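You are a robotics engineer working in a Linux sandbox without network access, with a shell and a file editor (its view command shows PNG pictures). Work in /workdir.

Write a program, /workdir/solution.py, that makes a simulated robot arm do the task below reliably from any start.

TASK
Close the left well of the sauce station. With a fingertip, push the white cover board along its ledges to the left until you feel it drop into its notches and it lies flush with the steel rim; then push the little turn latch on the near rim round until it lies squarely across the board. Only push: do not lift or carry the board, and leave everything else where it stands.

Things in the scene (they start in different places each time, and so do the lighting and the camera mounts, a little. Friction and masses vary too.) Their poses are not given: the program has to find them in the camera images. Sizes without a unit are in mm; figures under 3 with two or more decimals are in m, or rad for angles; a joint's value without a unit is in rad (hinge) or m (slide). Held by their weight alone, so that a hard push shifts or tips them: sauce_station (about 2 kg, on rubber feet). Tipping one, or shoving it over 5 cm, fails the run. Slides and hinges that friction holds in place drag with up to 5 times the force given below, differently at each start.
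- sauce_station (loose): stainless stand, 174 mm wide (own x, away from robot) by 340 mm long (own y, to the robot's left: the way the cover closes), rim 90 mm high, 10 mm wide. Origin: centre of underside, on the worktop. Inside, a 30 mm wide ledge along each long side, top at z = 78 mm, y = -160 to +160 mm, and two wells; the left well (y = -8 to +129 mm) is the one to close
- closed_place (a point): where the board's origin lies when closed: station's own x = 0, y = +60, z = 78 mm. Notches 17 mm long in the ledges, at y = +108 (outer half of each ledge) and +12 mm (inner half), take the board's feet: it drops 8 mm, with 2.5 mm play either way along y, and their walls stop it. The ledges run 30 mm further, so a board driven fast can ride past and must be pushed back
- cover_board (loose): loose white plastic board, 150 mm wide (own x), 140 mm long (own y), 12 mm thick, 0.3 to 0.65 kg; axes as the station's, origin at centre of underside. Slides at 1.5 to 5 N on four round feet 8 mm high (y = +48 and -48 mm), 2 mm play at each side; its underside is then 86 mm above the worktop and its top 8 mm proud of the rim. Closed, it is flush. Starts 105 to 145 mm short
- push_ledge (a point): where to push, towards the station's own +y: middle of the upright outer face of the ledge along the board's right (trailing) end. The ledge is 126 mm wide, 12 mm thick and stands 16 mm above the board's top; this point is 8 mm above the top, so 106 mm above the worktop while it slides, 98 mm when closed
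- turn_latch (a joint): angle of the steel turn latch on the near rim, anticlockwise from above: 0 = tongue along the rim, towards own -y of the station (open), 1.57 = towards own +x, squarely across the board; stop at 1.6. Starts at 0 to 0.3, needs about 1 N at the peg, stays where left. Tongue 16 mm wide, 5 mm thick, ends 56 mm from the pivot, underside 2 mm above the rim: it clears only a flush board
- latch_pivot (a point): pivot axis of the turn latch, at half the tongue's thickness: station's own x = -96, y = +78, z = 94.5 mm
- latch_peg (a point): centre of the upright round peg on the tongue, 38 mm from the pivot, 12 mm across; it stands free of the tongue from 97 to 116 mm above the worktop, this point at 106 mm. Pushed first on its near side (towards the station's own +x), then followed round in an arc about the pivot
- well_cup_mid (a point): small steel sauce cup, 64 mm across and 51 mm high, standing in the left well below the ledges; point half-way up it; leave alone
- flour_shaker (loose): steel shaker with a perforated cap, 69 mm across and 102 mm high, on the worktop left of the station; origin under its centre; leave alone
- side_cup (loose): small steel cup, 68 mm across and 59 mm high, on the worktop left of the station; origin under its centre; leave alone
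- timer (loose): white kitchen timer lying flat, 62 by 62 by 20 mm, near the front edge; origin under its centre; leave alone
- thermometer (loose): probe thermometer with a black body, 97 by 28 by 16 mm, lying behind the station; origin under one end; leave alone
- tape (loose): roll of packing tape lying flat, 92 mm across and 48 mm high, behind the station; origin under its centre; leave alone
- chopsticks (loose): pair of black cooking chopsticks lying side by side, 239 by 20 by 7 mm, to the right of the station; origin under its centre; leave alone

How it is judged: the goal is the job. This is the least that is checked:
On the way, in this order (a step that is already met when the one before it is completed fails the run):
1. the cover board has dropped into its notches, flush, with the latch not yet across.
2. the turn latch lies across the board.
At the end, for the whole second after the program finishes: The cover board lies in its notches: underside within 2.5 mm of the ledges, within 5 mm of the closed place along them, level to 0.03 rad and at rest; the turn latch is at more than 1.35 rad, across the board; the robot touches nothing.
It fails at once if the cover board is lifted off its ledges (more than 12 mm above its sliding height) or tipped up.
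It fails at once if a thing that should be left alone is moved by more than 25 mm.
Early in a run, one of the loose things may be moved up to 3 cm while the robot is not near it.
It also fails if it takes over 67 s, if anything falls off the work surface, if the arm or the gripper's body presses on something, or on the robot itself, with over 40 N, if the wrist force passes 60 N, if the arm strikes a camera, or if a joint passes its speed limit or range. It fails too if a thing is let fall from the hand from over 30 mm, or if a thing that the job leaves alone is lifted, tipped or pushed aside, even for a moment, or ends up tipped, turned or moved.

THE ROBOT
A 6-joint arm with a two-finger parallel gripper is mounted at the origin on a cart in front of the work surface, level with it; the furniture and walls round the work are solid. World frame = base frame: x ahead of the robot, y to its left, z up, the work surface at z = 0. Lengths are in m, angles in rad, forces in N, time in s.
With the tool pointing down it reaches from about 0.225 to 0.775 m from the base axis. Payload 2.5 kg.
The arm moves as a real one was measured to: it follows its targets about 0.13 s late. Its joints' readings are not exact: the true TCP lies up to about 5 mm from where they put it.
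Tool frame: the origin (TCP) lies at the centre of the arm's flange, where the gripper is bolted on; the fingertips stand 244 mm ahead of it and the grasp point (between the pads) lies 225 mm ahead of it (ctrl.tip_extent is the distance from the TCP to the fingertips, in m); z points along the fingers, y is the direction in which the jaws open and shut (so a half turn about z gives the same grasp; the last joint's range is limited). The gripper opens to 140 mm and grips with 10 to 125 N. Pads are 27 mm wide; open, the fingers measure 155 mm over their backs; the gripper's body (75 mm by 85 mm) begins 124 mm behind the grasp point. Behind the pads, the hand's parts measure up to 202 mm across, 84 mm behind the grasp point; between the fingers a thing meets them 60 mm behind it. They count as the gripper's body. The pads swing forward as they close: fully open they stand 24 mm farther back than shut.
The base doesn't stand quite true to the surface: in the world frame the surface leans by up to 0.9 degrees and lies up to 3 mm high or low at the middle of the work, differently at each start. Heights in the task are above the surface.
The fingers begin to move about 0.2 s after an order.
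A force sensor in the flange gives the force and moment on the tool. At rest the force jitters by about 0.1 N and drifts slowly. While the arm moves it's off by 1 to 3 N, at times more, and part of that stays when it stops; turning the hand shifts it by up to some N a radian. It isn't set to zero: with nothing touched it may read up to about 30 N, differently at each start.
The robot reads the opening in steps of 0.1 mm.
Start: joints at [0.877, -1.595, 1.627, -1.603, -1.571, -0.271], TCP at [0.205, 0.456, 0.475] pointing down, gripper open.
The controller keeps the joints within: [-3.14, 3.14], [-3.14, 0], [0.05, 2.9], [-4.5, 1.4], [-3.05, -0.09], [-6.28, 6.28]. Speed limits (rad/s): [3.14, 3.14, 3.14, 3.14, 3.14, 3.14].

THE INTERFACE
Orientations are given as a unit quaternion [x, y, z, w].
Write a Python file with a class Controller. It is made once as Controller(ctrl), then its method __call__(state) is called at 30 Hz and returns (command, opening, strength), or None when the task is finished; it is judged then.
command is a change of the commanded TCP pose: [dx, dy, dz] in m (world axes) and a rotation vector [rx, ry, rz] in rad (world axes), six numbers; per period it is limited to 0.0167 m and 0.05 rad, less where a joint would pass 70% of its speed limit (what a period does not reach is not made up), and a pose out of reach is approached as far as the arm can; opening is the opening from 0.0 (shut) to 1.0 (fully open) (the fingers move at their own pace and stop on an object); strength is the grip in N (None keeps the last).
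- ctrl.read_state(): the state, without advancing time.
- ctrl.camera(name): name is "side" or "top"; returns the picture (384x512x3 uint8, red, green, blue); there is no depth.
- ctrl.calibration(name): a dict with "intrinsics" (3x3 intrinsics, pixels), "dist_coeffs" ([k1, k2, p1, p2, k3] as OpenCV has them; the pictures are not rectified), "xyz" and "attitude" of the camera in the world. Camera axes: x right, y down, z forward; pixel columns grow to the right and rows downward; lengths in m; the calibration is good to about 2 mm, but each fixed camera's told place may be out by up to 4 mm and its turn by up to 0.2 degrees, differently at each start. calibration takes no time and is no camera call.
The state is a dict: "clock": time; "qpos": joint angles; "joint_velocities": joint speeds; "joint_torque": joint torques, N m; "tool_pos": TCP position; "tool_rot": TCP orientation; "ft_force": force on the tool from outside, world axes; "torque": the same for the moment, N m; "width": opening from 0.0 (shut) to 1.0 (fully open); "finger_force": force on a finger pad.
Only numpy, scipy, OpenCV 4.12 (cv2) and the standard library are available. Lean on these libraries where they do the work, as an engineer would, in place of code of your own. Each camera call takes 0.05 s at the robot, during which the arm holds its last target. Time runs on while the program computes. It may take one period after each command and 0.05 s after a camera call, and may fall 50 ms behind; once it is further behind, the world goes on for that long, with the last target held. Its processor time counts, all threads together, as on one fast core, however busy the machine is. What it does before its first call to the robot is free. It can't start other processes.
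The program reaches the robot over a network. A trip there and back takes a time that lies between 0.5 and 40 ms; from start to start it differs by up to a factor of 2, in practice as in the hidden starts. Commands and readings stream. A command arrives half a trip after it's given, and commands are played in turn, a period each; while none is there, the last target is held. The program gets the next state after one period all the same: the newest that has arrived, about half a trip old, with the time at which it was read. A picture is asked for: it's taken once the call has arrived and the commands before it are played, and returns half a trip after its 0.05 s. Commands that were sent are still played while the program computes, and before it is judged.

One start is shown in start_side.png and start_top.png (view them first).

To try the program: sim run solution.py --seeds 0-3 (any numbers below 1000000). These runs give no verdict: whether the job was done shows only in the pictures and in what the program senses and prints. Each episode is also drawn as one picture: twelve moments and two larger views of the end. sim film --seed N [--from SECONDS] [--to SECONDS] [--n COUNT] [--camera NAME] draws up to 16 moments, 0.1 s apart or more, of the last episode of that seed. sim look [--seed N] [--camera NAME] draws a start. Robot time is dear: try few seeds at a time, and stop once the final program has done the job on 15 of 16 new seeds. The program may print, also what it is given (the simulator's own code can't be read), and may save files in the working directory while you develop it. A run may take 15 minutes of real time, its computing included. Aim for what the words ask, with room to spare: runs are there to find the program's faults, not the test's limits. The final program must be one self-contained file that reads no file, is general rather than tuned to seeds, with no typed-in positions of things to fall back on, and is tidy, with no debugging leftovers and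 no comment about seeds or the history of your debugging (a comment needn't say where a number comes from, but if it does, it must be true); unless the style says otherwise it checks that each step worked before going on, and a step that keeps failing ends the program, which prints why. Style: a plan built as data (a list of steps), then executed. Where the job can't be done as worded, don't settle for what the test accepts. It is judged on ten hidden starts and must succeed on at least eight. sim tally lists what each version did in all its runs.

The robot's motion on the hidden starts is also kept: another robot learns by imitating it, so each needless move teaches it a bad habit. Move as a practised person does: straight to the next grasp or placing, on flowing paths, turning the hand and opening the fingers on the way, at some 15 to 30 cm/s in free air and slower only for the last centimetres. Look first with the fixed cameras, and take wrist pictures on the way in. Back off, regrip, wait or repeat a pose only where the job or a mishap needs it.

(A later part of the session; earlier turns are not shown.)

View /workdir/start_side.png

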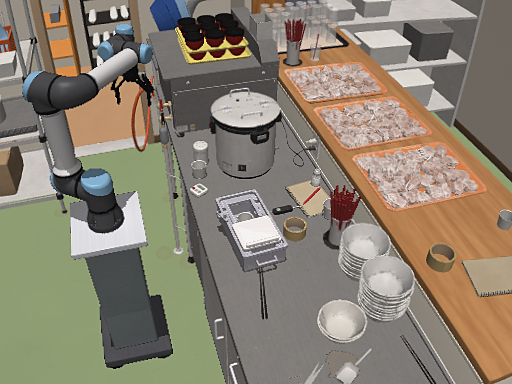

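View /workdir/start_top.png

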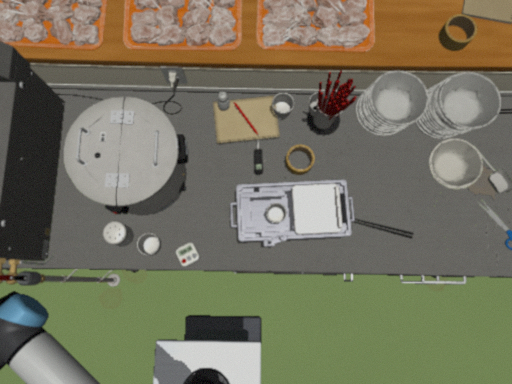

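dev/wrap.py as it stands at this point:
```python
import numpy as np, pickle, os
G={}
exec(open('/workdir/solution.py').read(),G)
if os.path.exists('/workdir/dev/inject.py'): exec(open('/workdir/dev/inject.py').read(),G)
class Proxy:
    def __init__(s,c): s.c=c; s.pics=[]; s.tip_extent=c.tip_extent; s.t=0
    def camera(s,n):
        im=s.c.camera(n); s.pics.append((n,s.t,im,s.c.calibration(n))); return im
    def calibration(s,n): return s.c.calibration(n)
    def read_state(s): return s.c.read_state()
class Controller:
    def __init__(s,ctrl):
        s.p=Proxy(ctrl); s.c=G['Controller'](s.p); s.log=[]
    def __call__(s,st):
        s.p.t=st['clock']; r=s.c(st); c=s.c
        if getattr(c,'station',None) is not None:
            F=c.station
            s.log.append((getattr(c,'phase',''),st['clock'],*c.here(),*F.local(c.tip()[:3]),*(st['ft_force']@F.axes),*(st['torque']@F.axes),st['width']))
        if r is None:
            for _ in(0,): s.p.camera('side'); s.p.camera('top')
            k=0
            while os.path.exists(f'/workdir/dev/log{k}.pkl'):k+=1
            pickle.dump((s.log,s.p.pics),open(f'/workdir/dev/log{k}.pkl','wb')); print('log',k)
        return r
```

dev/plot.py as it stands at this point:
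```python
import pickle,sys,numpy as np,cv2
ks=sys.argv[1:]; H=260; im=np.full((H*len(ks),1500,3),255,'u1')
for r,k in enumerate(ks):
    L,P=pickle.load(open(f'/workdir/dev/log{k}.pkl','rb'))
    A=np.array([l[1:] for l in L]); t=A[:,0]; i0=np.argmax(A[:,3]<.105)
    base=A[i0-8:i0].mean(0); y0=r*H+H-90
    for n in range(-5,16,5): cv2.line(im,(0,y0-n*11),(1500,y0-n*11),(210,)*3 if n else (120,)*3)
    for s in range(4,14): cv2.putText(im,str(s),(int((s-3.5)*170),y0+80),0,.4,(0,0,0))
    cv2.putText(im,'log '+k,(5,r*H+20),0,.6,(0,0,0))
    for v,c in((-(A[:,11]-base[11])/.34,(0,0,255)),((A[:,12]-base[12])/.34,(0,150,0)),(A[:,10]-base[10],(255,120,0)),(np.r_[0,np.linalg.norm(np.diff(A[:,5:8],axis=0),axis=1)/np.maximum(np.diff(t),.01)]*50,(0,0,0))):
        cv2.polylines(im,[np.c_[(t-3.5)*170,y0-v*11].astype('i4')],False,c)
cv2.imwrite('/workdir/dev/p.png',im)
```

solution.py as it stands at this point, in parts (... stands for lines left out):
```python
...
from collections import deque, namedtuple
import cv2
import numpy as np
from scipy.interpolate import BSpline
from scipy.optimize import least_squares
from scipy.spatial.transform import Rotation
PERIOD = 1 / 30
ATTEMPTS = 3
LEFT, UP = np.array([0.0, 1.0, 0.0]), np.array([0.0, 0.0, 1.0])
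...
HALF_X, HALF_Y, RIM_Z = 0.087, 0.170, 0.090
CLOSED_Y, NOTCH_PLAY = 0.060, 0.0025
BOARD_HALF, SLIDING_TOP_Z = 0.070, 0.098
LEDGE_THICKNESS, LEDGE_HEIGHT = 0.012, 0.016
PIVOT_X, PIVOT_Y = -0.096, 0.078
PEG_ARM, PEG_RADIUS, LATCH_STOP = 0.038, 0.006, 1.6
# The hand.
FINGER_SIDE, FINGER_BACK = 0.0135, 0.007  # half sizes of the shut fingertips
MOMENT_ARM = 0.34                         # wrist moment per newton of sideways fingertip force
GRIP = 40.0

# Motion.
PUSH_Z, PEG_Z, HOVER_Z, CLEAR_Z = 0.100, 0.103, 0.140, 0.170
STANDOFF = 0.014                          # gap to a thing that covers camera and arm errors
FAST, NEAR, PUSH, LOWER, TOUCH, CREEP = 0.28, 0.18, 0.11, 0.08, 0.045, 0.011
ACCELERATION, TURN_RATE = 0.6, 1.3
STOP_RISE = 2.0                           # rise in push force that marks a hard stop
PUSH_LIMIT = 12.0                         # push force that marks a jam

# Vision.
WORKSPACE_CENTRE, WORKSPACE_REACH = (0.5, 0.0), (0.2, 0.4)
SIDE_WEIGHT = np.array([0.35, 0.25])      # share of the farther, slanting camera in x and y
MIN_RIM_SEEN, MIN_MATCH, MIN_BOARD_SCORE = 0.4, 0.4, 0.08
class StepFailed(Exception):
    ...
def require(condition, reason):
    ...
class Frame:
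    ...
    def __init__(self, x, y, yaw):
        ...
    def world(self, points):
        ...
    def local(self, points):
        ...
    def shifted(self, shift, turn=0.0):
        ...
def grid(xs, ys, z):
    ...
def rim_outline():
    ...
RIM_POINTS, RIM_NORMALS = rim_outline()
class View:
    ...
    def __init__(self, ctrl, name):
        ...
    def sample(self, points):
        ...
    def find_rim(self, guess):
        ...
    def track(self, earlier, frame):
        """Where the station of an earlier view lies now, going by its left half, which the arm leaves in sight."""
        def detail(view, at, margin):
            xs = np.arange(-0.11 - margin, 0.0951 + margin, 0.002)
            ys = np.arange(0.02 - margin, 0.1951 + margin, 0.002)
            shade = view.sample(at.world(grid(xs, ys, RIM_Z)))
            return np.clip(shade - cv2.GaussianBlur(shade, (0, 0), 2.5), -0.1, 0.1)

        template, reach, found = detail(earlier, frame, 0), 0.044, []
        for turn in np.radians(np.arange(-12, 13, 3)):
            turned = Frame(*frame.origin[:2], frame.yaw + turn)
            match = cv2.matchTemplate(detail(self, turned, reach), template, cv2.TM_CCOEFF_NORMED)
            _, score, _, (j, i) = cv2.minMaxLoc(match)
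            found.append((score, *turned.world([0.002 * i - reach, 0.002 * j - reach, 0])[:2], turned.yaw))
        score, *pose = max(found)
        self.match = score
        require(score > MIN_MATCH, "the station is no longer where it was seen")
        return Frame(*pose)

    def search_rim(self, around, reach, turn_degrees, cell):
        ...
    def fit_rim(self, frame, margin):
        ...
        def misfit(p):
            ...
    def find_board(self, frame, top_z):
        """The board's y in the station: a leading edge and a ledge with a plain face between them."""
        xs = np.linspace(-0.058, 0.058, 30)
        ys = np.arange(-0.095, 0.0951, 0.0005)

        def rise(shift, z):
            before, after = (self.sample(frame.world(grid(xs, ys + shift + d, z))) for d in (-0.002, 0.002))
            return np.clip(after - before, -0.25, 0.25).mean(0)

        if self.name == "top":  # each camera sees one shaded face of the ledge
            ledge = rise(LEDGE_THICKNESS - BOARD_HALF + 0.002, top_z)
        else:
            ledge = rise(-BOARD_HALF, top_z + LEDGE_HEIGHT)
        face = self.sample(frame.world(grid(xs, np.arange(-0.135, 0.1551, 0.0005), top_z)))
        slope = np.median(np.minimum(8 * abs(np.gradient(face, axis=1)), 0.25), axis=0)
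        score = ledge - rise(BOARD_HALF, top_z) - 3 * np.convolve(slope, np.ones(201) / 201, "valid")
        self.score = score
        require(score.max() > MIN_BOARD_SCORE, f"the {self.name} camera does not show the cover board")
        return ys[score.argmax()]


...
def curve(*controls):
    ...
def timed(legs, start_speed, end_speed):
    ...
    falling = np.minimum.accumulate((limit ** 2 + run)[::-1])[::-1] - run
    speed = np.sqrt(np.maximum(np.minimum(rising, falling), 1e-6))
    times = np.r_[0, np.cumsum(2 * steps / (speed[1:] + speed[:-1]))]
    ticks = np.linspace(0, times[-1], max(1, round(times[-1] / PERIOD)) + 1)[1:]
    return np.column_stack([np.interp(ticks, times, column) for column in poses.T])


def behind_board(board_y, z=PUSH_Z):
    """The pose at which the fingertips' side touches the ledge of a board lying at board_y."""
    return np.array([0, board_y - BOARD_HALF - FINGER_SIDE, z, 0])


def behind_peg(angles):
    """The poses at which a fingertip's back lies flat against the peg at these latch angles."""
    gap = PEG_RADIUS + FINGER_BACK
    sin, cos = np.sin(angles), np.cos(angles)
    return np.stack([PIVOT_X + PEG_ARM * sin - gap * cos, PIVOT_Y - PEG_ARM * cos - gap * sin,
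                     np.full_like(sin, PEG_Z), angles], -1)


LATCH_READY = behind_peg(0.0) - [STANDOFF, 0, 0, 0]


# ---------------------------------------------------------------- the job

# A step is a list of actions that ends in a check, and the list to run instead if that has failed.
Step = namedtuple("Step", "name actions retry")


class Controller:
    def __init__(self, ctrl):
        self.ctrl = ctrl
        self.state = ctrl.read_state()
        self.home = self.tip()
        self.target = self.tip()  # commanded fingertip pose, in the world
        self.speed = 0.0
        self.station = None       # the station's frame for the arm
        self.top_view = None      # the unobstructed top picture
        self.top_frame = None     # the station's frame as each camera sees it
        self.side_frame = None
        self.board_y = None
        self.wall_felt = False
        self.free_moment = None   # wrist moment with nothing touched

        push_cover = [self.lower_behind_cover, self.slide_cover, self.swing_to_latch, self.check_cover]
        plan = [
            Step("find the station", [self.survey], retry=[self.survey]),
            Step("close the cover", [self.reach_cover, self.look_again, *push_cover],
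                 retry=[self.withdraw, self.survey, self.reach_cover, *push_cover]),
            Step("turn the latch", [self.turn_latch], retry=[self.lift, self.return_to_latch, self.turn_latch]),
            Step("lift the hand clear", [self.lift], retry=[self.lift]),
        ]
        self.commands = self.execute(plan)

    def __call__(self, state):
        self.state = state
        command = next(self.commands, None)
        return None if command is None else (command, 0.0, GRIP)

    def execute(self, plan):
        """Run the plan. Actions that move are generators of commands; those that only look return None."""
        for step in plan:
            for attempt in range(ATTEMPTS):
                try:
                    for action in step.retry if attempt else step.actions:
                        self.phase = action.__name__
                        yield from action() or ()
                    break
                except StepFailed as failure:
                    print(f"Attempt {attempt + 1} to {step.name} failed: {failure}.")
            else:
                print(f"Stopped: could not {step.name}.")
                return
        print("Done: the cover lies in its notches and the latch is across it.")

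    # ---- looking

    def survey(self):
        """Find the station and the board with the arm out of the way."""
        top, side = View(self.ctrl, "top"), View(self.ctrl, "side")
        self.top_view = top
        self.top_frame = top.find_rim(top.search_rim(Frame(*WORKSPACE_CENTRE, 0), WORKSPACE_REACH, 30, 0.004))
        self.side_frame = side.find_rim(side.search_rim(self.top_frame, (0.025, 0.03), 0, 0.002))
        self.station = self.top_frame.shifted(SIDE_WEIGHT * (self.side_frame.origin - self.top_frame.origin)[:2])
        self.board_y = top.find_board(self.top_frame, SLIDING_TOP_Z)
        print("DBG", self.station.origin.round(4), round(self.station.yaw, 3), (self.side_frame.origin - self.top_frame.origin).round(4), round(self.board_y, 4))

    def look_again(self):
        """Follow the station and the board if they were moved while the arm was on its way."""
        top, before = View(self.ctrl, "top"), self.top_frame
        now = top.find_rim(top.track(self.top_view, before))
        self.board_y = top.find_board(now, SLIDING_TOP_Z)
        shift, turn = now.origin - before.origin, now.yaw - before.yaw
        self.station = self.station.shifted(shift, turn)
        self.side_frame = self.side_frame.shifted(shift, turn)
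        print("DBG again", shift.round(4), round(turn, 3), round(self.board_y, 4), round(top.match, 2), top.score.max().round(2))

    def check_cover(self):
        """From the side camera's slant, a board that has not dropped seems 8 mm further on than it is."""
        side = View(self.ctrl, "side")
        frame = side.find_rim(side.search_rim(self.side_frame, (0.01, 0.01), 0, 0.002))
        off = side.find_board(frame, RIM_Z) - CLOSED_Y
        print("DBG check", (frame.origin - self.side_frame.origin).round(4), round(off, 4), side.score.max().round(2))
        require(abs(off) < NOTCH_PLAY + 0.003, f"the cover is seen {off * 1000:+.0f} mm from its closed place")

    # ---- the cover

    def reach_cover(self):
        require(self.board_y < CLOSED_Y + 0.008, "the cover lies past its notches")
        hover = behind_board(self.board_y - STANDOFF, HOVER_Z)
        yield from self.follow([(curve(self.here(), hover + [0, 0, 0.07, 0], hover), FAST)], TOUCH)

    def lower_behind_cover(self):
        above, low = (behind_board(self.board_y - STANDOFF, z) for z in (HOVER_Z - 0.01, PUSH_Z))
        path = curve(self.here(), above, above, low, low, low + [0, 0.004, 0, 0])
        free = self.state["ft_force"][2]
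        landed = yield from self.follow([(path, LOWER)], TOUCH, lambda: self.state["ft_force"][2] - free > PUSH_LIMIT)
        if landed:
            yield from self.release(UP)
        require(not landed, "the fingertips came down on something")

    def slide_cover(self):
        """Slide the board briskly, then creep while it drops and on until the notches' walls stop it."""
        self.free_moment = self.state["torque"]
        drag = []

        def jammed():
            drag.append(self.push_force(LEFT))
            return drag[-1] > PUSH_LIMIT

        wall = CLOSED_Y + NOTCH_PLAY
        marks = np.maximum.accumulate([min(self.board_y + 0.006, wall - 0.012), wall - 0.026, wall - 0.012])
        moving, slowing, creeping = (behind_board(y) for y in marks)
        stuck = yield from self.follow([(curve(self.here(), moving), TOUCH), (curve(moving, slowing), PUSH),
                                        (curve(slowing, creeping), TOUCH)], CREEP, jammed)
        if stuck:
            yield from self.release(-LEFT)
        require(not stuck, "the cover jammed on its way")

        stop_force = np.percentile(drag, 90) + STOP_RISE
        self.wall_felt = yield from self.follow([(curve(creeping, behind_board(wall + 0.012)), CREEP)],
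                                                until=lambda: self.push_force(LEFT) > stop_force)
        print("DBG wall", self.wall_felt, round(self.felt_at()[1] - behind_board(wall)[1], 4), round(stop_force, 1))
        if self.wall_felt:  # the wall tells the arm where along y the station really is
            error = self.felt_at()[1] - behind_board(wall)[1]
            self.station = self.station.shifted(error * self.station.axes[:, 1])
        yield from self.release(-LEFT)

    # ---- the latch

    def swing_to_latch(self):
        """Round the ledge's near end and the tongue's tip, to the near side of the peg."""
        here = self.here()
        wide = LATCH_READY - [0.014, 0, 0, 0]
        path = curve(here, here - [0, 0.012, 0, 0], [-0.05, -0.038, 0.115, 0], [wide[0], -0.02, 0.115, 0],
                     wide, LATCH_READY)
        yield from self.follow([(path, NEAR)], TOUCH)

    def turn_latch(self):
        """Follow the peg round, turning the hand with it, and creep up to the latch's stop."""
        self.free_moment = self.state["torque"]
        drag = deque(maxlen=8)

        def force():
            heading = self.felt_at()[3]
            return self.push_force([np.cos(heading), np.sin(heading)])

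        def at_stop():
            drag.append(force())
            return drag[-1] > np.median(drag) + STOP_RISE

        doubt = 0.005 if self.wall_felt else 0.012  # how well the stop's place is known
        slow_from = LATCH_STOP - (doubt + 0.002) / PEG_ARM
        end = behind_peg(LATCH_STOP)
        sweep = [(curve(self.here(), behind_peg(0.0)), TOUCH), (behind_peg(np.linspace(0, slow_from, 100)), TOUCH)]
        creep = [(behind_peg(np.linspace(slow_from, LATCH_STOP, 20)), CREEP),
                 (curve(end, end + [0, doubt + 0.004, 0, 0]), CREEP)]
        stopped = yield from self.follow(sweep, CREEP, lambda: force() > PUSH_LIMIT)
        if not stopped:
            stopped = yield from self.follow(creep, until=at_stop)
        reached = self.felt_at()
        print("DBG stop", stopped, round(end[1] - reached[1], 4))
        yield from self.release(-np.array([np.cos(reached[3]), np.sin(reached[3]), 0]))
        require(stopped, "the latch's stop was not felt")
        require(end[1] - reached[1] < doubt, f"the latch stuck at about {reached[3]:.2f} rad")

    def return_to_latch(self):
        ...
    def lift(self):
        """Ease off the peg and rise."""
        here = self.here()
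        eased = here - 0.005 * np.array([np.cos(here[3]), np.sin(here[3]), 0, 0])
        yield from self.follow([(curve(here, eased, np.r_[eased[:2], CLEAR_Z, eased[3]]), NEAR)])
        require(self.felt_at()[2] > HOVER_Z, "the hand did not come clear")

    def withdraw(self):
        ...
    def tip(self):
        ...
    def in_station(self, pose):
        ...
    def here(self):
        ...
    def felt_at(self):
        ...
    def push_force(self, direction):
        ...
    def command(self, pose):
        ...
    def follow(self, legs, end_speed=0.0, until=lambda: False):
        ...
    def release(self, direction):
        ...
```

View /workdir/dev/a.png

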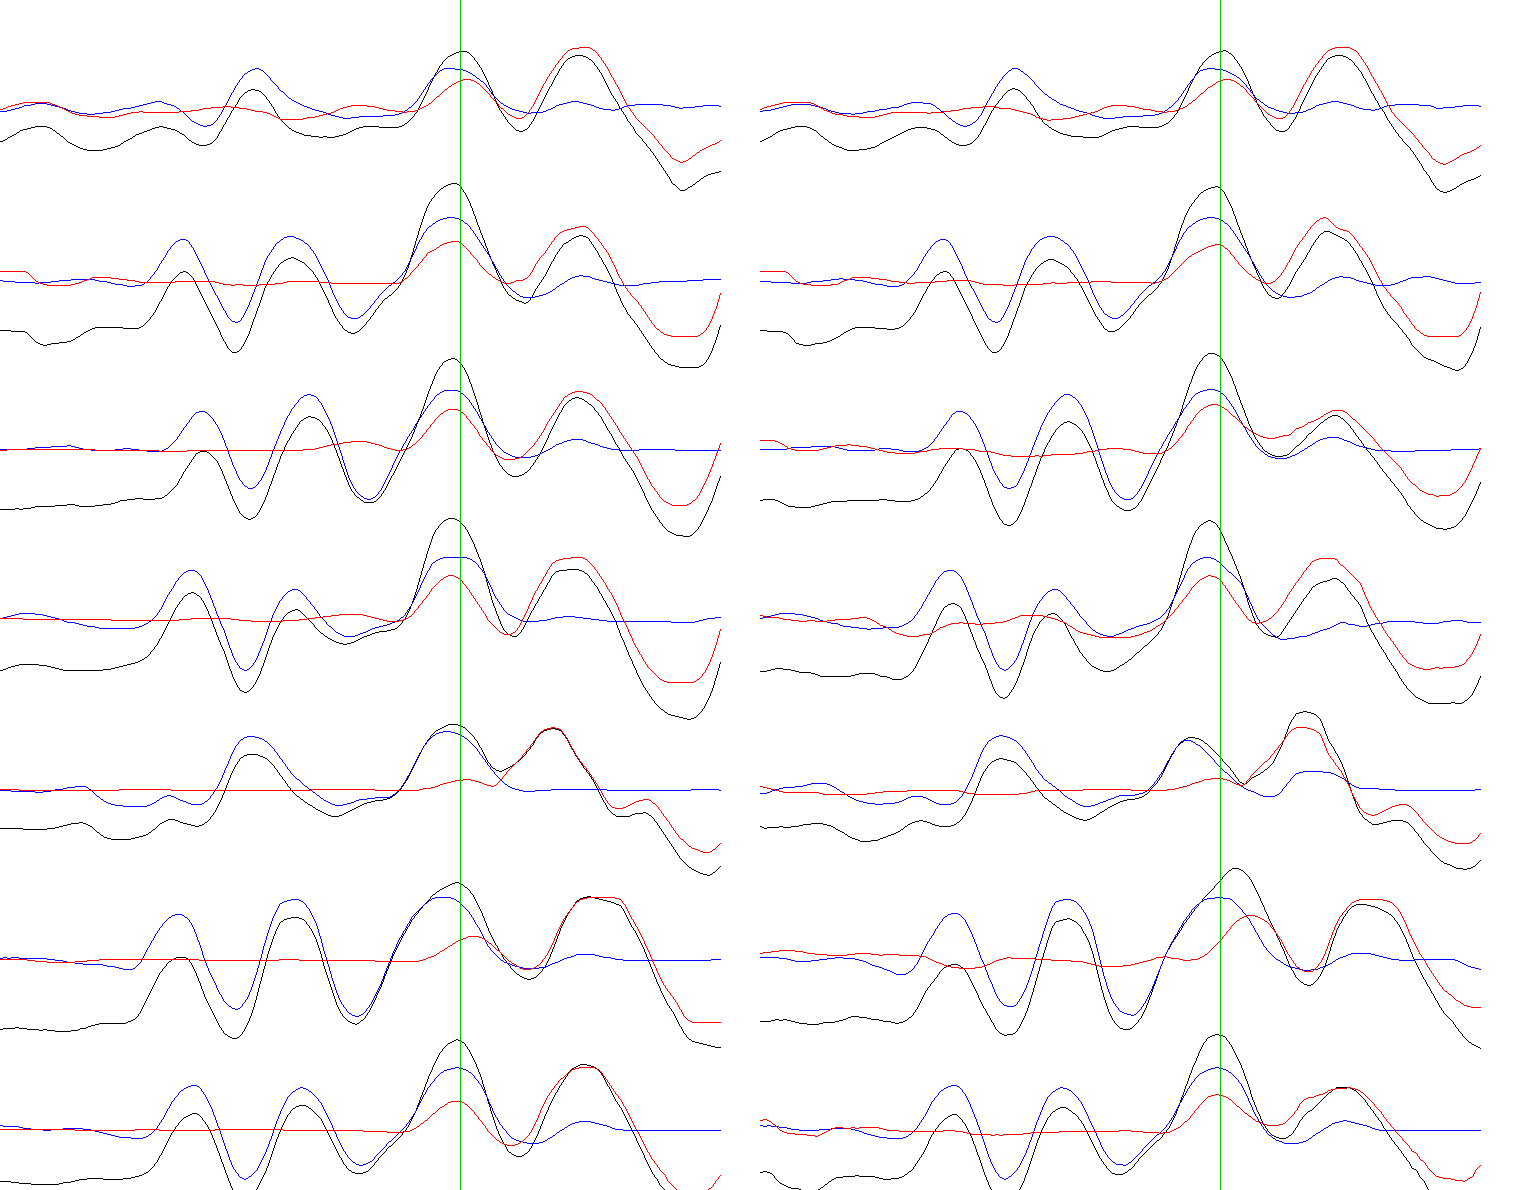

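```bash
cd /workdir; cat > dev/edit2.py <<'E'
import re
s=open('solution.py').read()
def cut(a,b,new):
    global s
    i=s.index(a); j=s.index(b,i) if b else len(s); s=s[:i]+new+s[j:]
def rep(a,b):
    global s
    assert s.count(a)==1,a; s=s.replace(a,b)
s=''.join(l for l in s.splitlines(True) if '"DBG' not in l and 'self.phase' not in l and 'self.match' not in l and 'self.score' not in l)
cut('        if self.name == "top":  # each','        face = self','''        leading = -rise(BOARD_HALF, top_z)
        if self.name == "top":  # sees the ledge's inner face as a dark line
            edges = leading + rise(LEDGE_THICKNESS - BOARD_HALF + 0.002, top_z)
        else:                   # sees the ledge's outer face, and may take the rim's wall for the leading edge
            edges = 0.3 * leading + rise(-BOARD_HALF, top_z + LEDGE_HEIGHT)
''')
rep('score = ledge - rise(BOARD_HALF, top_z) - 3','score = edges - 3')
cut('    def check_cover','    # ---- the cover','''    def check_cover(self):
        """Having felt the notches' walls is proof enough; failing that, look from the side.

        From that slant, a board that has not dropped seems about 8 mm further on than it is.
        """
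        if self.wall_felt:
            return
        side = View(self.ctrl, "side")
        frame = side.find_rim(side.search_rim(self.side_frame, (0.01, 0.01), 0, 0.002))
        off = side.find_board(frame, RIM_Z) - CLOSED_Y
        require(abs(off) < NOTCH_PLAY + 0.003, f"the cover is seen {off * 1000:+.0f} mm from its closed place")
        print(f"Cover: seen {off * 1000:+.1f} mm from its closed place.")

''')
rep('''        self.side_frame = self.side_frame.shifted(shift, turn)
''','''        self.side_frame = self.side_frame.shifted(shift, turn)
        if np.linalg.norm(shift) > 0.003:
            print(f"The station was moved by {np.linalg.norm(shift) * 1000:.0f} mm; following it.")
''')
cut('        wall = CLOSED_Y + NOTCH_PLAY\n','    # ---- the latch','''        wall = CLOSED_Y + NOTCH_PLAY
        marks = [min(self.board_y + 0.005, wall - DOUBT), wall - DOUBT - 0.012, wall - DOUBT, wall + DOUBT]
        moving, slowing, creeping, farthest = (behind_board(y) for y in np.maximum.accumulate(marks))
        stuck = yield from self.follow([(curve(self.here(), moving), TOUCH), (curve(moving, slowing), PUSH),
                                        (curve(slowing, creeping), TOUCH)], CREEP, jammed)
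        if not stuck:
            stop_force = np.percentile(drag, 90) + STOP_RISE
            self.wall_felt = yield from self.follow([(curve(creeping, farthest), CREEP)],
                                                    until=lambda: self.push_force(LEFT) > stop_force)
        error = self.felt_at()[1] - behind_board(wall)[1]
        yield from self.release(-LEFT)
        require(not stuck and error > -DOUBT, f"the cover jammed {-error * 1000:.0f} mm short of its notches")
        if self.wall_felt:  # the wall tells the arm where along y the station really is
            self.station = self.station.shifted(error * self.station.axes[:, 1])
            print(f"Cover: felt the notches' walls, {error * 1000:+.1f} mm from where they were expected.")

''')
rep("doubt = 0.005 if self.wall_felt else 0.012  # how well the stop's place is known","doubt = FELT_DOUBT if self.wall_felt else DOUBT")
rep('''        require(end[1] - reached[1] < doubt, f"the latch stuck at about {reached[3]:.2f} rad")
''','''        require(error > -doubt, f"the latch stuck at about {reached[3]:.2f} rad")
        print(f"Latch: felt its stop, {error * 1000:+.1f} mm from where it was expected.")
''')
rep('''        reached = self.felt_at()
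''','''        reached = self.felt_at()
        error = reached[1] - end[1]
''')
rep('STANDOFF = 0.014                          # gap to a thing that covers camera and arm errors\n','''DOUBT, FELT_DOUBT = 0.013, 0.005          # how far off a place may be: as seen, and once felt
STANDOFF = 0.016                          # gap kept to a thing before pushing it
''')
rep('wide = LATCH_READY - [0.014, 0, 0, 0]','wide = LATCH_READY - [0.012, 0, 0, 0]')
rep('''        """Where the station of an earlier view lies now, going by its left half, which the arm leaves in sight."""''','''        """Where the station of an earlier view lies now, from its left half, which the arm leaves in sight."""''')
rep('''        def force():
            heading = self.felt_at()[3]
            return self.push_force([np.cos(heading), np.sin(heading)])
''','''        def force():
            return self.push_force(facing(self.felt_at()))
''')
rep('self.release(-np.array([np.cos(reached[3]), np.sin(reached[3]), 0]))','self.release(-facing(reached))')
rep('eased = here - 0.005 * np.array([np.cos(here[3]), np.sin(here[3]), 0, 0])','eased = here - 0.005 * np.r_[facing(here), 0]')
rep('def behind_board(','''def facing(pose):
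    """The direction of the jaws' axis, in which a fingertip's back pushes."""
    return np.array([np.cos(pose[3]), np.sin(pose[3]), 0.0])


def behind_board(''')
open('solution.py','w').write(s)
E
python3 dev/edit2.py
cat > dev/inject.py <<'E'
# faults: first survey 3 cm off, fingertips too high to feel the wall
_View=View; _n=[0]
class View(_View):
    def __init__(s,c,n):
        super().__init__(c,n); _n[0]+=1
        if _n[0]<=2: s.cal=dict(s.cal); s.cal['xyz']=s.cal['xyz']+np.array([.02,.022,0])
PUSH_Z=.1095; behind_board.__defaults__=(PUSH_Z,)
E
sim run dev/wrap.py --seeds 7
cat > dev/inject.py <<'E'
# faults: false jam half way along the slide, false jam half way round the latch
_pf=Controller.push_force; _done=set()
def pf(s,d):
    p=s.felt_at()
    if 'a' not in _done and p[0]>-.01 and p[1]>-.08: _done.add('a'); return 20
    if 'b' not in _done and p[3]>.8: _done.add('b'); return 20
    return _pf(s,d)
Controller.push_force=pf
E
sim run dev/wrap.py --seeds 8; rm dev/inject.py; python3 dev/plot.py 11
```

```text
seed 7: ran (14.72 s, 0.2 s of it while the program computed)
  peaks (forces smoothed over 0.04 s; joint_speed as a share of its limit): {'wrist_N': 5.86, 'joint_speed': 0.34}
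  printed:
    The station was moved by 30 mm; following it.
    Cover: seen -1.5 mm from its closed place.
    Latch: felt its stop, -3.7 mm from where it was expected.
    Done: the cover lies in its notches and the latch is across it.
    log 11
seed 7 drawn, picture: /workdir/pics/film_22_7.png
1 run
seed 8: ran (26.14 s, 0.25 s of it while the program computed)
  peaks (forces smoothed over 0.04 s; joint_speed as a share of its limit): {'wrist_N': 9.26, 'joint_speed': 0.39}
  printed:
    Attempt 1 to close the cover failed: the cover jammed 29 mm short of its notches.
    Cover: felt the notches' walls, -0.1 mm from where they were expected.
    Attempt 1 to turn the latch failed: the latch stuck at about 0.83 rad.
    Latch: felt its stop, +0.3 mm from where it was expected.
    Done: the cover lies in its notches and the latch is across it.
    log 12
seed 8 drawn, picture: /workdir/pics/film_23_8.png
1 run
```

View /workdir/pics/film_23_8.png

```bash
cd /workdir; cat solution.py; awk 'length>120' solution.py
```

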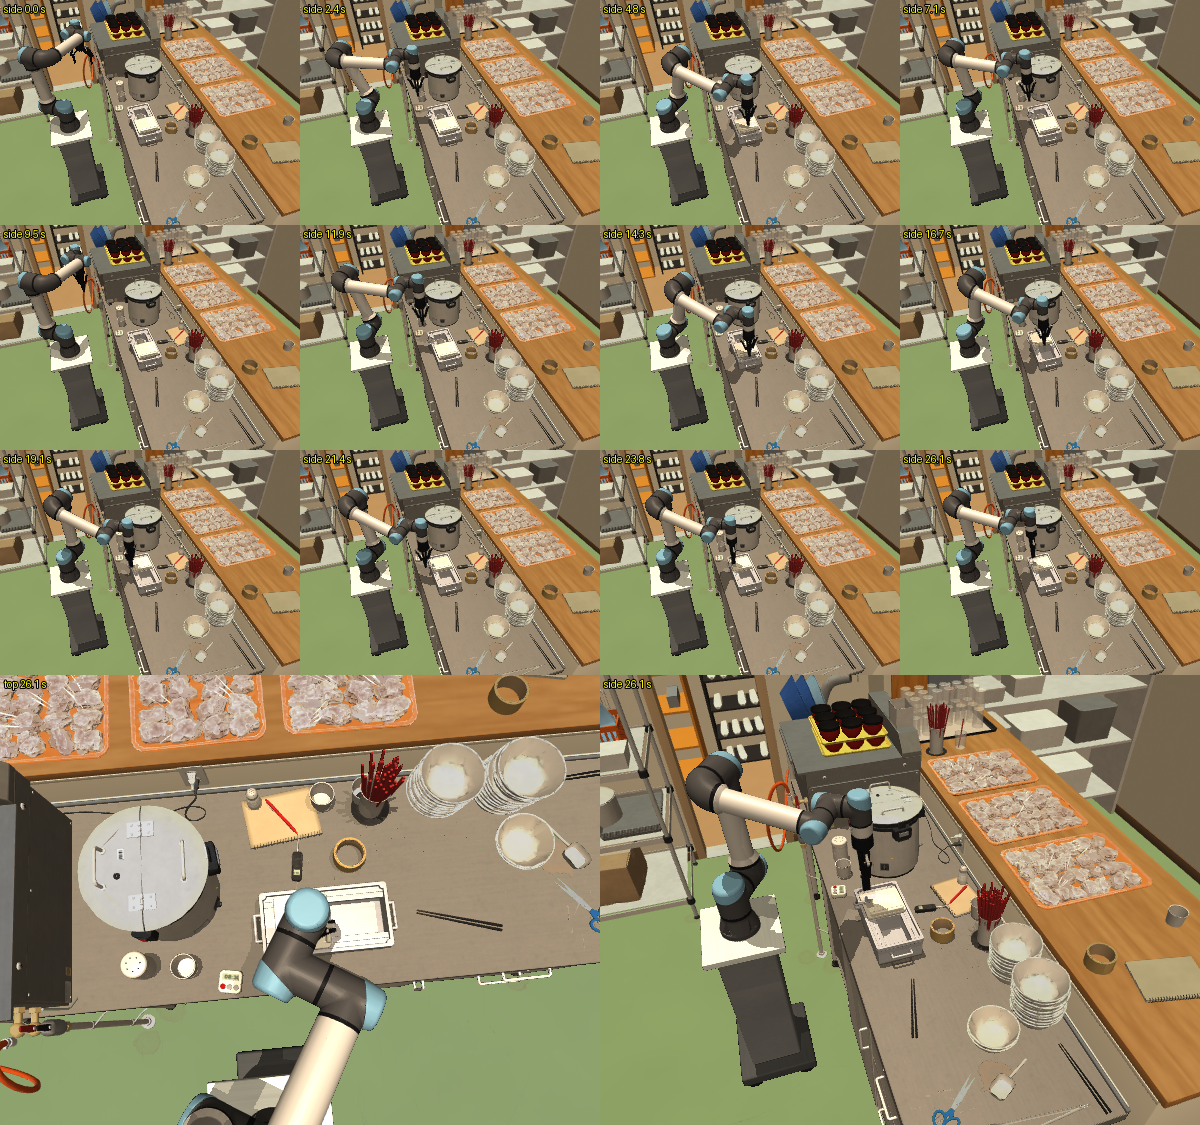

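```text
"""Close the sauce station's left well: slide the cover into its notches, then turn the latch.

The station is found by fitting its rim in both fixed cameras. Both pushes are made with the shut
fingertips and end by touch. A fingertip pose is (x, y, z, heading), where the heading is that of
the jaws' axis; paths are laid out in the station's own frame. Units: m, rad, s, N.
"""
from collections import deque, namedtuple

import cv2
import numpy as np
from scipy.interpolate import BSpline
from scipy.optimize import least_squares
from scipy.spatial.transform import Rotation

PERIOD = 1 / 30
ATTEMPTS = 3
LEFT, UP = np.array([0.0, 1.0, 0.0]), np.array([0.0, 0.0, 1.0])

# The station, in its own frame.
HALF_X, HALF_Y, RIM_Z = 0.087, 0.170, 0.090
CLOSED_Y, NOTCH_PLAY = 0.060, 0.0025
BOARD_HALF, SLIDING_TOP_Z = 0.070, 0.098
LEDGE_THICKNESS, LEDGE_HEIGHT = 0.012, 0.016
PIVOT_X, PIVOT_Y = -0.096, 0.078
PEG_ARM, PEG_RADIUS, LATCH_STOP = 0.038, 0.006, 1.6

# The hand.
FINGER_SIDE, FINGER_BACK = 0.0135, 0.007  # half sizes of the shut fingertips
MOMENT_ARM = 0.34                         # wrist moment per newton of sideways fingertip force
GRIP = 40.0

# Motion.
PUSH_Z, PEG_Z, HOVER_Z, CLEAR_Z = 0.100, 0.103, 0.140, 0.170
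DOUBT, FELT_DOUBT = 0.013, 0.005          # how far off a place may be: as seen, and once felt
STANDOFF = 0.016                          # gap kept to a thing before pushing it
FAST, NEAR, PUSH, LOWER, TOUCH, CREEP = 0.28, 0.18, 0.11, 0.08, 0.045, 0.011
ACCELERATION, TURN_RATE = 0.6, 1.3
STOP_RISE = 2.0                           # rise in push force that marks a hard stop
PUSH_LIMIT = 12.0                         # push force that marks a jam

# Vision.
WORKSPACE_CENTRE, WORKSPACE_REACH = (0.5, 0.0), (0.2, 0.4)
SIDE_WEIGHT = np.array([0.35, 0.25])      # share of the farther, slanting camera in x and y
MIN_RIM_SEEN, MIN_MATCH, MIN_BOARD_SCORE = 0.4, 0.4, 0.08


class StepFailed(Exception):
    """A step did not achieve its aim; the message says why."""


def require(condition, reason):
    if not condition:
        raise StepFailed(reason)


class Frame:
    """An upright frame on the worktop."""

    def __init__(self, x, y, yaw):
        self.origin = np.array([x, y, 0.0])
        self.yaw = yaw
        self.axes = Rotation.from_euler("z", yaw).as_matrix()

    def world(self, points):
        return np.asarray(points) @ self.axes.T + self.origin

    def local(self, points):
        return (np.asarray(points) - self.origin) @ self.axes

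    def shifted(self, shift, turn=0.0):
        return Frame(*(self.origin[:2] + shift[:2]), self.yaw + turn)


# ---------------------------------------------------------------- vision

def grid(xs, ys, z):
    x, y = np.meshgrid(xs, ys, indexing="ij")
    return np.stack([x, y, np.full_like(x, z)], -1)


def rim_outline():
    """Points on the rim's outer edge and their outward normals, leaving out the latch."""
    points, normals = [], []
    for side in (-1, 1):
        for y in np.arange(-0.15, 0.151, 0.01):
            if side > 0 or not 0.005 < y < 0.105:
                points.append([side * HALF_X, y, RIM_Z])
                normals.append([side, 0, 0])
        for x in np.arange(-0.072, 0.073, 0.006):
            points.append([x, side * HALF_Y, RIM_Z])
            normals.append([0, side, 0])
    return np.array(points), np.array(normals, float)


RIM_POINTS, RIM_NORMALS = rim_outline()


class View:
    """One picture, as log brightness so that edge strength does not depend on the lighting."""

    def __init__(self, ctrl, name):
        self.name = name
        self.shade = np.log(ctrl.camera(name).astype(np.float32).mean(2) + 10)
        self.cal = ctrl.calibration(name)
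        self.axes = Rotation.from_quat(self.cal["attitude"]).as_matrix()

    def sample(self, points):
        """Brightness at a 2-D array of world points."""
        rays = (points - self.cal["xyz"]) @ self.axes
        uv = rays[..., :2] / rays[..., 2:]
        uv *= 1 + self.cal["dist_coeffs"][0] * (uv ** 2).sum(-1, keepdims=True)
        k = np.asarray(self.cal["intrinsics"])
        pixels = (uv * np.diag(k)[:2] + k[:2, 2]).astype(np.float32)
        return cv2.remap(self.shade, pixels, None, cv2.INTER_LINEAR, borderMode=cv2.BORDER_REPLICATE)

    def find_rim(self, guess):
        """The station's frame as this camera sees it, refined from a guess good to some millimetres."""
        frame, _ = self.fit_rim(guess, 0.009)
        frame, seen = self.fit_rim(frame, 0.005)
        require(seen > MIN_RIM_SEEN, f"the {self.name} camera shows only {seen:.0%} of the station's rim")
        return frame

    def track(self, earlier, frame):
        """Where the station of an earlier view lies now, from its left half, which the arm leaves in sight."""
        def detail(view, at, margin):
            xs = np.arange(-0.11 - margin, 0.0951 + margin, 0.002)
            ys = np.arange(0.02 - margin, 0.1951 + margin, 0.002)
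            shade = view.sample(at.world(grid(xs, ys, RIM_Z)))
            return np.clip(shade - cv2.GaussianBlur(shade, (0, 0), 2.5), -0.1, 0.1)

        template, reach, found = detail(earlier, frame, 0), 0.044, []
        for turn in np.radians(np.arange(-12, 13, 3)):
            turned = Frame(*frame.origin[:2], frame.yaw + turn)
            match = cv2.matchTemplate(detail(self, turned, reach), template, cv2.TM_CCOEFF_NORMED)
            _, score, _, (j, i) = cv2.minMaxLoc(match)
            found.append((score, *turned.world([0.002 * i - reach, 0.002 * j - reach, 0])[:2], turned.yaw))
        score, *pose = max(found)
        require(score > MIN_MATCH, "the station is no longer where it was seen")
        return Frame(*pose)

    def search_rim(self, around, reach, turn_degrees, cell):
        """Coarse search for a rectangle of the rim's size that is brighter inside than outside."""
        nx, ny = round(HALF_X / cell), round(HALF_Y / cell)
        xs = np.arange(-reach[0] - HALF_X, reach[0] + HALF_X, cell)
        ys = np.arange(-reach[1] - HALF_Y, reach[1] + HALF_Y, cell)
        plane = grid(xs, ys, RIM_Z)
        found = []
        for turn in np.radians(np.arange(-turn_degrees, turn_degrees + 1, 3)):
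            frame = Frame(*around.origin[:2], around.yaw + turn)
            shade = self.sample(frame.world(plane))
            gx = cv2.blur(np.clip(cv2.Sobel(shade, -1, 0, 1) / 4, -0.25, 0.25), (2 * ny, 1))
            gy = cv2.blur(np.clip(cv2.Sobel(shade, -1, 1, 0) / 4, -0.25, 0.25), (1, 2 * nx))
            sides = np.stack([gx[:-2 * nx, ny:-ny], -gx[2 * nx:, ny:-ny],
                              gy[nx:-nx, :-2 * ny], -gy[nx:-nx, 2 * ny:]])
            score = sides.mean(0) + sides.min(0)
            i, j = np.unravel_index(score.argmax(), score.shape)
            found.append((score[i, j], *frame.world([xs[i + nx], ys[j + ny], 0])[:2], frame.yaw))
        return Frame(*max(found)[1:])

    def fit_rim(self, frame, margin):
        """Fit the frame to the edges within a margin of its rim; also gives the share that fits."""
        offsets = np.arange(-margin - 0.002, margin + 0.0021, 0.0005)
        shade = self.sample(frame.world(RIM_POINTS[:, None] + RIM_NORMALS[:, None] * offsets[:, None]))
        fall = cv2.GaussianBlur(shade[:, :-8] - shade[:, 8:], (5, 1), 0)
        peak = fall.argmax(1)
        seen = (fall.max(1) > 0.06) & (peak > 0) & (peak < fall.shape[1] - 1)
        require(seen.any(), f"the {self.name} camera does not show the station")
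        edges = frame.world(RIM_POINTS + RIM_NORMALS * offsets[4:-4][peak][:, None])[seen]

        def misfit(p):
            return ((Frame(*p[:3]).local(edges) - RIM_POINTS[seen]) * RIM_NORMALS[seen]).sum(1) - p[3]

        fit = least_squares(misfit, [*frame.origin[:2], frame.yaw, 0], loss="cauchy",
                            f_scale=0.001, x_scale=[1, 1, 8, 1])
        return Frame(*fit.x[:3]), (abs(fit.fun) < 0.002).sum() / len(RIM_POINTS)

    def find_board(self, frame, top_z):
        """The board's y in the station: a leading edge and a ledge with a plain face between them."""
        xs = np.linspace(-0.058, 0.058, 30)
        ys = np.arange(-0.095, 0.0951, 0.0005)

        def rise(shift, z):
            before, after = (self.sample(frame.world(grid(xs, ys + shift + d, z))) for d in (-0.002, 0.002))
            return np.clip(after - before, -0.25, 0.25).mean(0)

        leading = -rise(BOARD_HALF, top_z)
        if self.name == "top":  # sees the ledge's inner face as a dark line
            edges = leading + rise(LEDGE_THICKNESS - BOARD_HALF + 0.002, top_z)
        else:                   # sees the ledge's outer face, and may take the rim's wall for the leading edge
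            edges = 0.3 * leading + rise(-BOARD_HALF, top_z + LEDGE_HEIGHT)
        face = self.sample(frame.world(grid(xs, np.arange(-0.135, 0.1551, 0.0005), top_z)))
        slope = np.median(np.minimum(8 * abs(np.gradient(face, axis=1)), 0.25), axis=0)
        score = edges - 3 * np.convolve(slope, np.ones(201) / 201, "valid")
        require(score.max() > MIN_BOARD_SCORE, f"the {self.name} camera does not show the cover board")
        return ys[score.argmax()]


# ---------------------------------------------------------------- paths

def curve(*controls):
    """A smooth run of poses from the first control pose to the last."""
    degree = min(3, len(controls) - 1)
    knots = np.r_[np.zeros(degree), np.linspace(0, 1, len(controls) - degree + 1), np.ones(degree)]
    return BSpline(knots, np.array(controls, float), degree)(np.linspace(0, 1, 120))


def timed(legs, start_speed, end_speed):
    """One pose per period along legs of (poses, top speed), with limited acceleration and turn rate."""
    poses = np.vstack([leg for leg, _ in legs])
    limit = np.concatenate([np.full(len(leg), speed) for leg, speed in legs])
    steps = np.linalg.norm(np.diff(poses[:, :3], axis=0), axis=1)
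    turns = np.maximum(abs(np.diff(poses[:, 3])), 1e-12)
    limit[1:] = np.minimum(limit[1:], np.where(steps > 1e-9, TURN_RATE * steps / turns, np.inf))
    run = 2 * ACCELERATION * np.r_[0, np.cumsum(steps)]
    limit[0], limit[-1] = start_speed, end_speed
    rising = np.minimum.accumulate(limit ** 2 - run) + run
    falling = np.minimum.accumulate((limit ** 2 + run)[::-1])[::-1] - run
    speed = np.sqrt(np.maximum(np.minimum(rising, falling), 1e-6))
    times = np.r_[0, np.cumsum(2 * steps / (speed[1:] + speed[:-1]))]
    ticks = np.linspace(0, times[-1], max(1, round(times[-1] / PERIOD)) + 1)[1:]
    return np.column_stack([np.interp(ticks, times, column) for column in poses.T])


def facing(pose):
    """The direction of the jaws' axis, in which a fingertip's back pushes."""
    return np.array([np.cos(pose[3]), np.sin(pose[3]), 0.0])


def behind_board(board_y, z=PUSH_Z):
    """The pose at which the fingertips' side touches the ledge of a board lying at board_y."""
    return np.array([0, board_y - BOARD_HALF - FINGER_SIDE, z, 0])


def behind_peg(angles):
    """The poses at which a fingertip's back lies flat against the peg at these latch angles."""
    gap = PEG_RADIUS + FINGER_BACK
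    sin, cos = np.sin(angles), np.cos(angles)
    return np.stack([PIVOT_X + PEG_ARM * sin - gap * cos, PIVOT_Y - PEG_ARM * cos - gap * sin,
                     np.full_like(sin, PEG_Z), angles], -1)


LATCH_READY = behind_peg(0.0) - [STANDOFF, 0, 0, 0]


# ---------------------------------------------------------------- the job

# A step is a list of actions that ends in a check, and the list to run instead if that has failed.
Step = namedtuple("Step", "name actions retry")


class Controller:
    def __init__(self, ctrl):
        self.ctrl = ctrl
        self.state = ctrl.read_state()
        self.home = self.tip()
        self.target = self.tip()  # commanded fingertip pose, in the world
        self.speed = 0.0
        self.station = None       # the station's frame for the arm
        self.top_view = None      # the unobstructed top picture
        self.top_frame = None     # the station's frame as each camera sees it
        self.side_frame = None
        self.board_y = None
        self.wall_felt = False
        self.free_moment = None   # wrist moment with nothing touched

        push_cover = [self.lower_behind_cover, self.slide_cover, self.swing_to_latch, self.check_cover]
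        plan = [
            Step("find the station", [self.survey], retry=[self.survey]),
            Step("close the cover", [self.reach_cover, self.look_again, *push_cover],
                 retry=[self.withdraw, self.survey, self.reach_cover, *push_cover]),
            Step("turn the latch", [self.turn_latch], retry=[self.lift, self.return_to_latch, self.turn_latch]),
            Step("lift the hand clear", [self.lift], retry=[self.lift]),
        ]
        self.commands = self.execute(plan)

    def __call__(self, state):
        self.state = state
        command = next(self.commands, None)
        return None if command is None else (command, 0.0, GRIP)

    def execute(self, plan):
        """Run the plan. Actions that move are generators of commands; those that only look return None."""
        for step in plan:
            for attempt in range(ATTEMPTS):
                try:
                    for action in step.retry if attempt else step.actions:
                        yield from action() or ()
                    break
                except StepFailed as failure:
                    print(f"Attempt {attempt + 1} to {step.name} failed: {failure}.")
            else:
                print(f"Stopped: could not {step.name}.")
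                return
        print("Done: the cover lies in its notches and the latch is across it.")

    # ---- looking

    def survey(self):
        """Find the station and the board with the arm out of the way."""
        top, side = View(self.ctrl, "top"), View(self.ctrl, "side")
        self.top_view = top
        self.top_frame = top.find_rim(top.search_rim(Frame(*WORKSPACE_CENTRE, 0), WORKSPACE_REACH, 30, 0.004))
        self.side_frame = side.find_rim(side.search_rim(self.top_frame, (0.025, 0.03), 0, 0.002))
        self.station = self.top_frame.shifted(SIDE_WEIGHT * (self.side_frame.origin - self.top_frame.origin)[:2])
        self.board_y = top.find_board(self.top_frame, SLIDING_TOP_Z)

    def look_again(self):
        """Follow the station and the board if they were moved while the arm was on its way."""
        top, before = View(self.ctrl, "top"), self.top_frame
        now = top.find_rim(top.track(self.top_view, before))
        self.board_y = top.find_board(now, SLIDING_TOP_Z)
        shift, turn = now.origin - before.origin, now.yaw - before.yaw
        self.station = self.station.shifted(shift, turn)
        self.side_frame = self.side_frame.shifted(shift, turn)
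        if np.linalg.norm(shift) > 0.003:
            print(f"The station was moved by {np.linalg.norm(shift) * 1000:.0f} mm; following it.")

    def check_cover(self):
        """Having felt the notches' walls is proof enough; failing that, look from the side.

        From that slant, a board that has not dropped seems about 8 mm further on than it is.
        """
        if self.wall_felt:
            return
        side = View(self.ctrl, "side")
        frame = side.find_rim(side.search_rim(self.side_frame, (0.01, 0.01), 0, 0.002))
        off = side.find_board(frame, RIM_Z) - CLOSED_Y
        require(abs(off) < NOTCH_PLAY + 0.003, f"the cover is seen {off * 1000:+.0f} mm from its closed place")
        print(f"Cover: seen {off * 1000:+.1f} mm from its closed place.")

    # ---- the cover

    def reach_cover(self):
        require(self.board_y < CLOSED_Y + 0.008, "the cover lies past its notches")
        hover = behind_board(self.board_y - STANDOFF, HOVER_Z)
        yield from self.follow([(curve(self.here(), hover + [0, 0, 0.07, 0], hover), FAST)], TOUCH)

    def lower_behind_cover(self):
        above, low = (behind_board(self.board_y - STANDOFF, z) for z in (HOVER_Z - 0.01, PUSH_Z))
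        path = curve(self.here(), above, above, low, low, low + [0, 0.004, 0, 0])
        free = self.state["ft_force"][2]
        landed = yield from self.follow([(path, LOWER)], TOUCH, lambda: self.state["ft_force"][2] - free > PUSH_LIMIT)
        if landed:
            yield from self.release(UP)
        require(not landed, "the fingertips came down on something")

    def slide_cover(self):
        """Slide the board briskly, then creep while it drops and on until the notches' walls stop it."""
        self.free_moment = self.state["torque"]
        drag = []

        def jammed():
            drag.append(self.push_force(LEFT))
            return drag[-1] > PUSH_LIMIT

        wall = CLOSED_Y + NOTCH_PLAY
        marks = [min(self.board_y + 0.005, wall - DOUBT), wall - DOUBT - 0.012, wall - DOUBT, wall + DOUBT]
        moving, slowing, creeping, farthest = (behind_board(y) for y in np.maximum.accumulate(marks))
        stuck = yield from self.follow([(curve(self.here(), moving), TOUCH), (curve(moving, slowing), PUSH),
                                        (curve(slowing, creeping), TOUCH)], CREEP, jammed)
        if not stuck:
            stop_force = np.percentile(drag, 90) + STOP_RISE
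            self.wall_felt = yield from self.follow([(curve(creeping, farthest), CREEP)],
                                                    until=lambda: self.push_force(LEFT) > stop_force)
        error = self.felt_at()[1] - behind_board(wall)[1]
        yield from self.release(-LEFT)
        require(not stuck and error > -DOUBT, f"the cover jammed {-error * 1000:.0f} mm short of its notches")
        if self.wall_felt:  # the wall tells the arm where along y the station really is
            self.station = self.station.shifted(error * self.station.axes[:, 1])
            print(f"Cover: felt the notches' walls, {error * 1000:+.1f} mm from where they were expected.")

    # ---- the latch

    def swing_to_latch(self):
        """Round the ledge's near end and the tongue's tip, to the near side of the peg."""
        here = self.here()
        wide = LATCH_READY - [0.012, 0, 0, 0]
        path = curve(here, here - [0, 0.012, 0, 0], [-0.05, -0.038, 0.115, 0], [wide[0], -0.02, 0.115, 0],
                     wide, LATCH_READY)
        yield from self.follow([(path, NEAR)], TOUCH)

    def turn_latch(self):
        """Follow the peg round, turning the hand with it, and creep up to the latch's stop."""
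        self.free_moment = self.state["torque"]
        drag = deque(maxlen=8)

        def force():
            return self.push_force(facing(self.felt_at()))

        def at_stop():
            drag.append(force())
            return drag[-1] > np.median(drag) + STOP_RISE

        doubt = FELT_DOUBT if self.wall_felt else DOUBT
        slow_from = LATCH_STOP - (doubt + 0.002) / PEG_ARM
        end = behind_peg(LATCH_STOP)
        sweep = [(curve(self.here(), behind_peg(0.0)), TOUCH), (behind_peg(np.linspace(0, slow_from, 100)), TOUCH)]
        creep = [(behind_peg(np.linspace(slow_from, LATCH_STOP, 20)), CREEP),
                 (curve(end, end + [0, doubt + 0.004, 0, 0]), CREEP)]
        stopped = yield from self.follow(sweep, CREEP, lambda: force() > PUSH_LIMIT)
        if not stopped:
            stopped = yield from self.follow(creep, until=at_stop)
        reached = self.felt_at()
        error = reached[1] - end[1]
        yield from self.release(-facing(reached))
        require(stopped, "the latch's stop was not felt")
        require(error > -doubt, f"the latch stuck at about {reached[3]:.2f} rad")
        print(f"Latch: felt its stop, {error * 1000:+.1f} mm from where it was expected.")

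    def return_to_latch(self):
        above = np.r_[LATCH_READY[:2], CLEAR_Z, 0]
        yield from self.follow([(curve(self.here(), above, above, LATCH_READY), LOWER)])

    # ---- getting clear

    def lift(self):
        """Ease off the peg and rise."""
        here = self.here()
        eased = here - 0.005 * np.r_[facing(here), 0]
        yield from self.follow([(curve(here, eased, np.r_[eased[:2], CLEAR_Z, eased[3]]), NEAR)])
        require(self.felt_at()[2] > HOVER_Z, "the hand did not come clear")

    def withdraw(self):
        """Go back to the starting pose, from which both cameras see the station."""
        here = self.here()
        above = np.r_[here[:2], CLEAR_Z + 0.03, here[3]]
        yield from self.follow([(curve(here, above, above, self.in_station(self.home)), FAST)])

    # ---- the arm

    def tip(self):
        """Measured fingertip pose in the world."""
        axes = Rotation.from_quat(self.state["tool_rot"]).as_matrix()
        return np.r_[self.state["tool_pos"] + axes[:, 2] * self.ctrl.tip_extent,
                     np.arctan2(axes[1, 1], axes[0, 1])]

    def in_station(self, pose):
        return np.r_[self.station.local(pose[:3]), pose[3] - self.station.yaw]

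    def here(self):
        return self.in_station(self.target)

    def felt_at(self):
        return self.in_station(self.tip())

    def push_force(self, direction):
        """Level force of the fingertip along a direction, from the moment (less noisy than the force)."""
        moment = (self.state["torque"] - self.free_moment) @ self.station.axes
        return (moment[1] * direction[0] - moment[0] * direction[1]) / MOMENT_ARM

    def command(self, pose):
        """The command that moves the target to a pose in the station's frame."""
        target = np.r_[self.station.world(pose[:3]), pose[3] + self.station.yaw]
        change, self.target = target - self.target, target
        self.speed = np.linalg.norm(change[:3]) / PERIOD
        return np.r_[change[:3], 0, 0, change[3]]

    def follow(self, legs, end_speed=0.0, until=lambda: False):
        """Move along the legs; the result is True if the condition cut the move short."""
        for pose in timed(legs, self.speed, end_speed):
            if until():
                return True
            yield self.command(pose)
        return False

    def release(self, direction):
        """Take the load off at once: the target runs ahead of the arm, so put it just behind the fingertips."""
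        yield self.command(np.r_[self.felt_at()[:3] + 0.003 * direction, self.here()[3]])
        self.speed = 0.0
```

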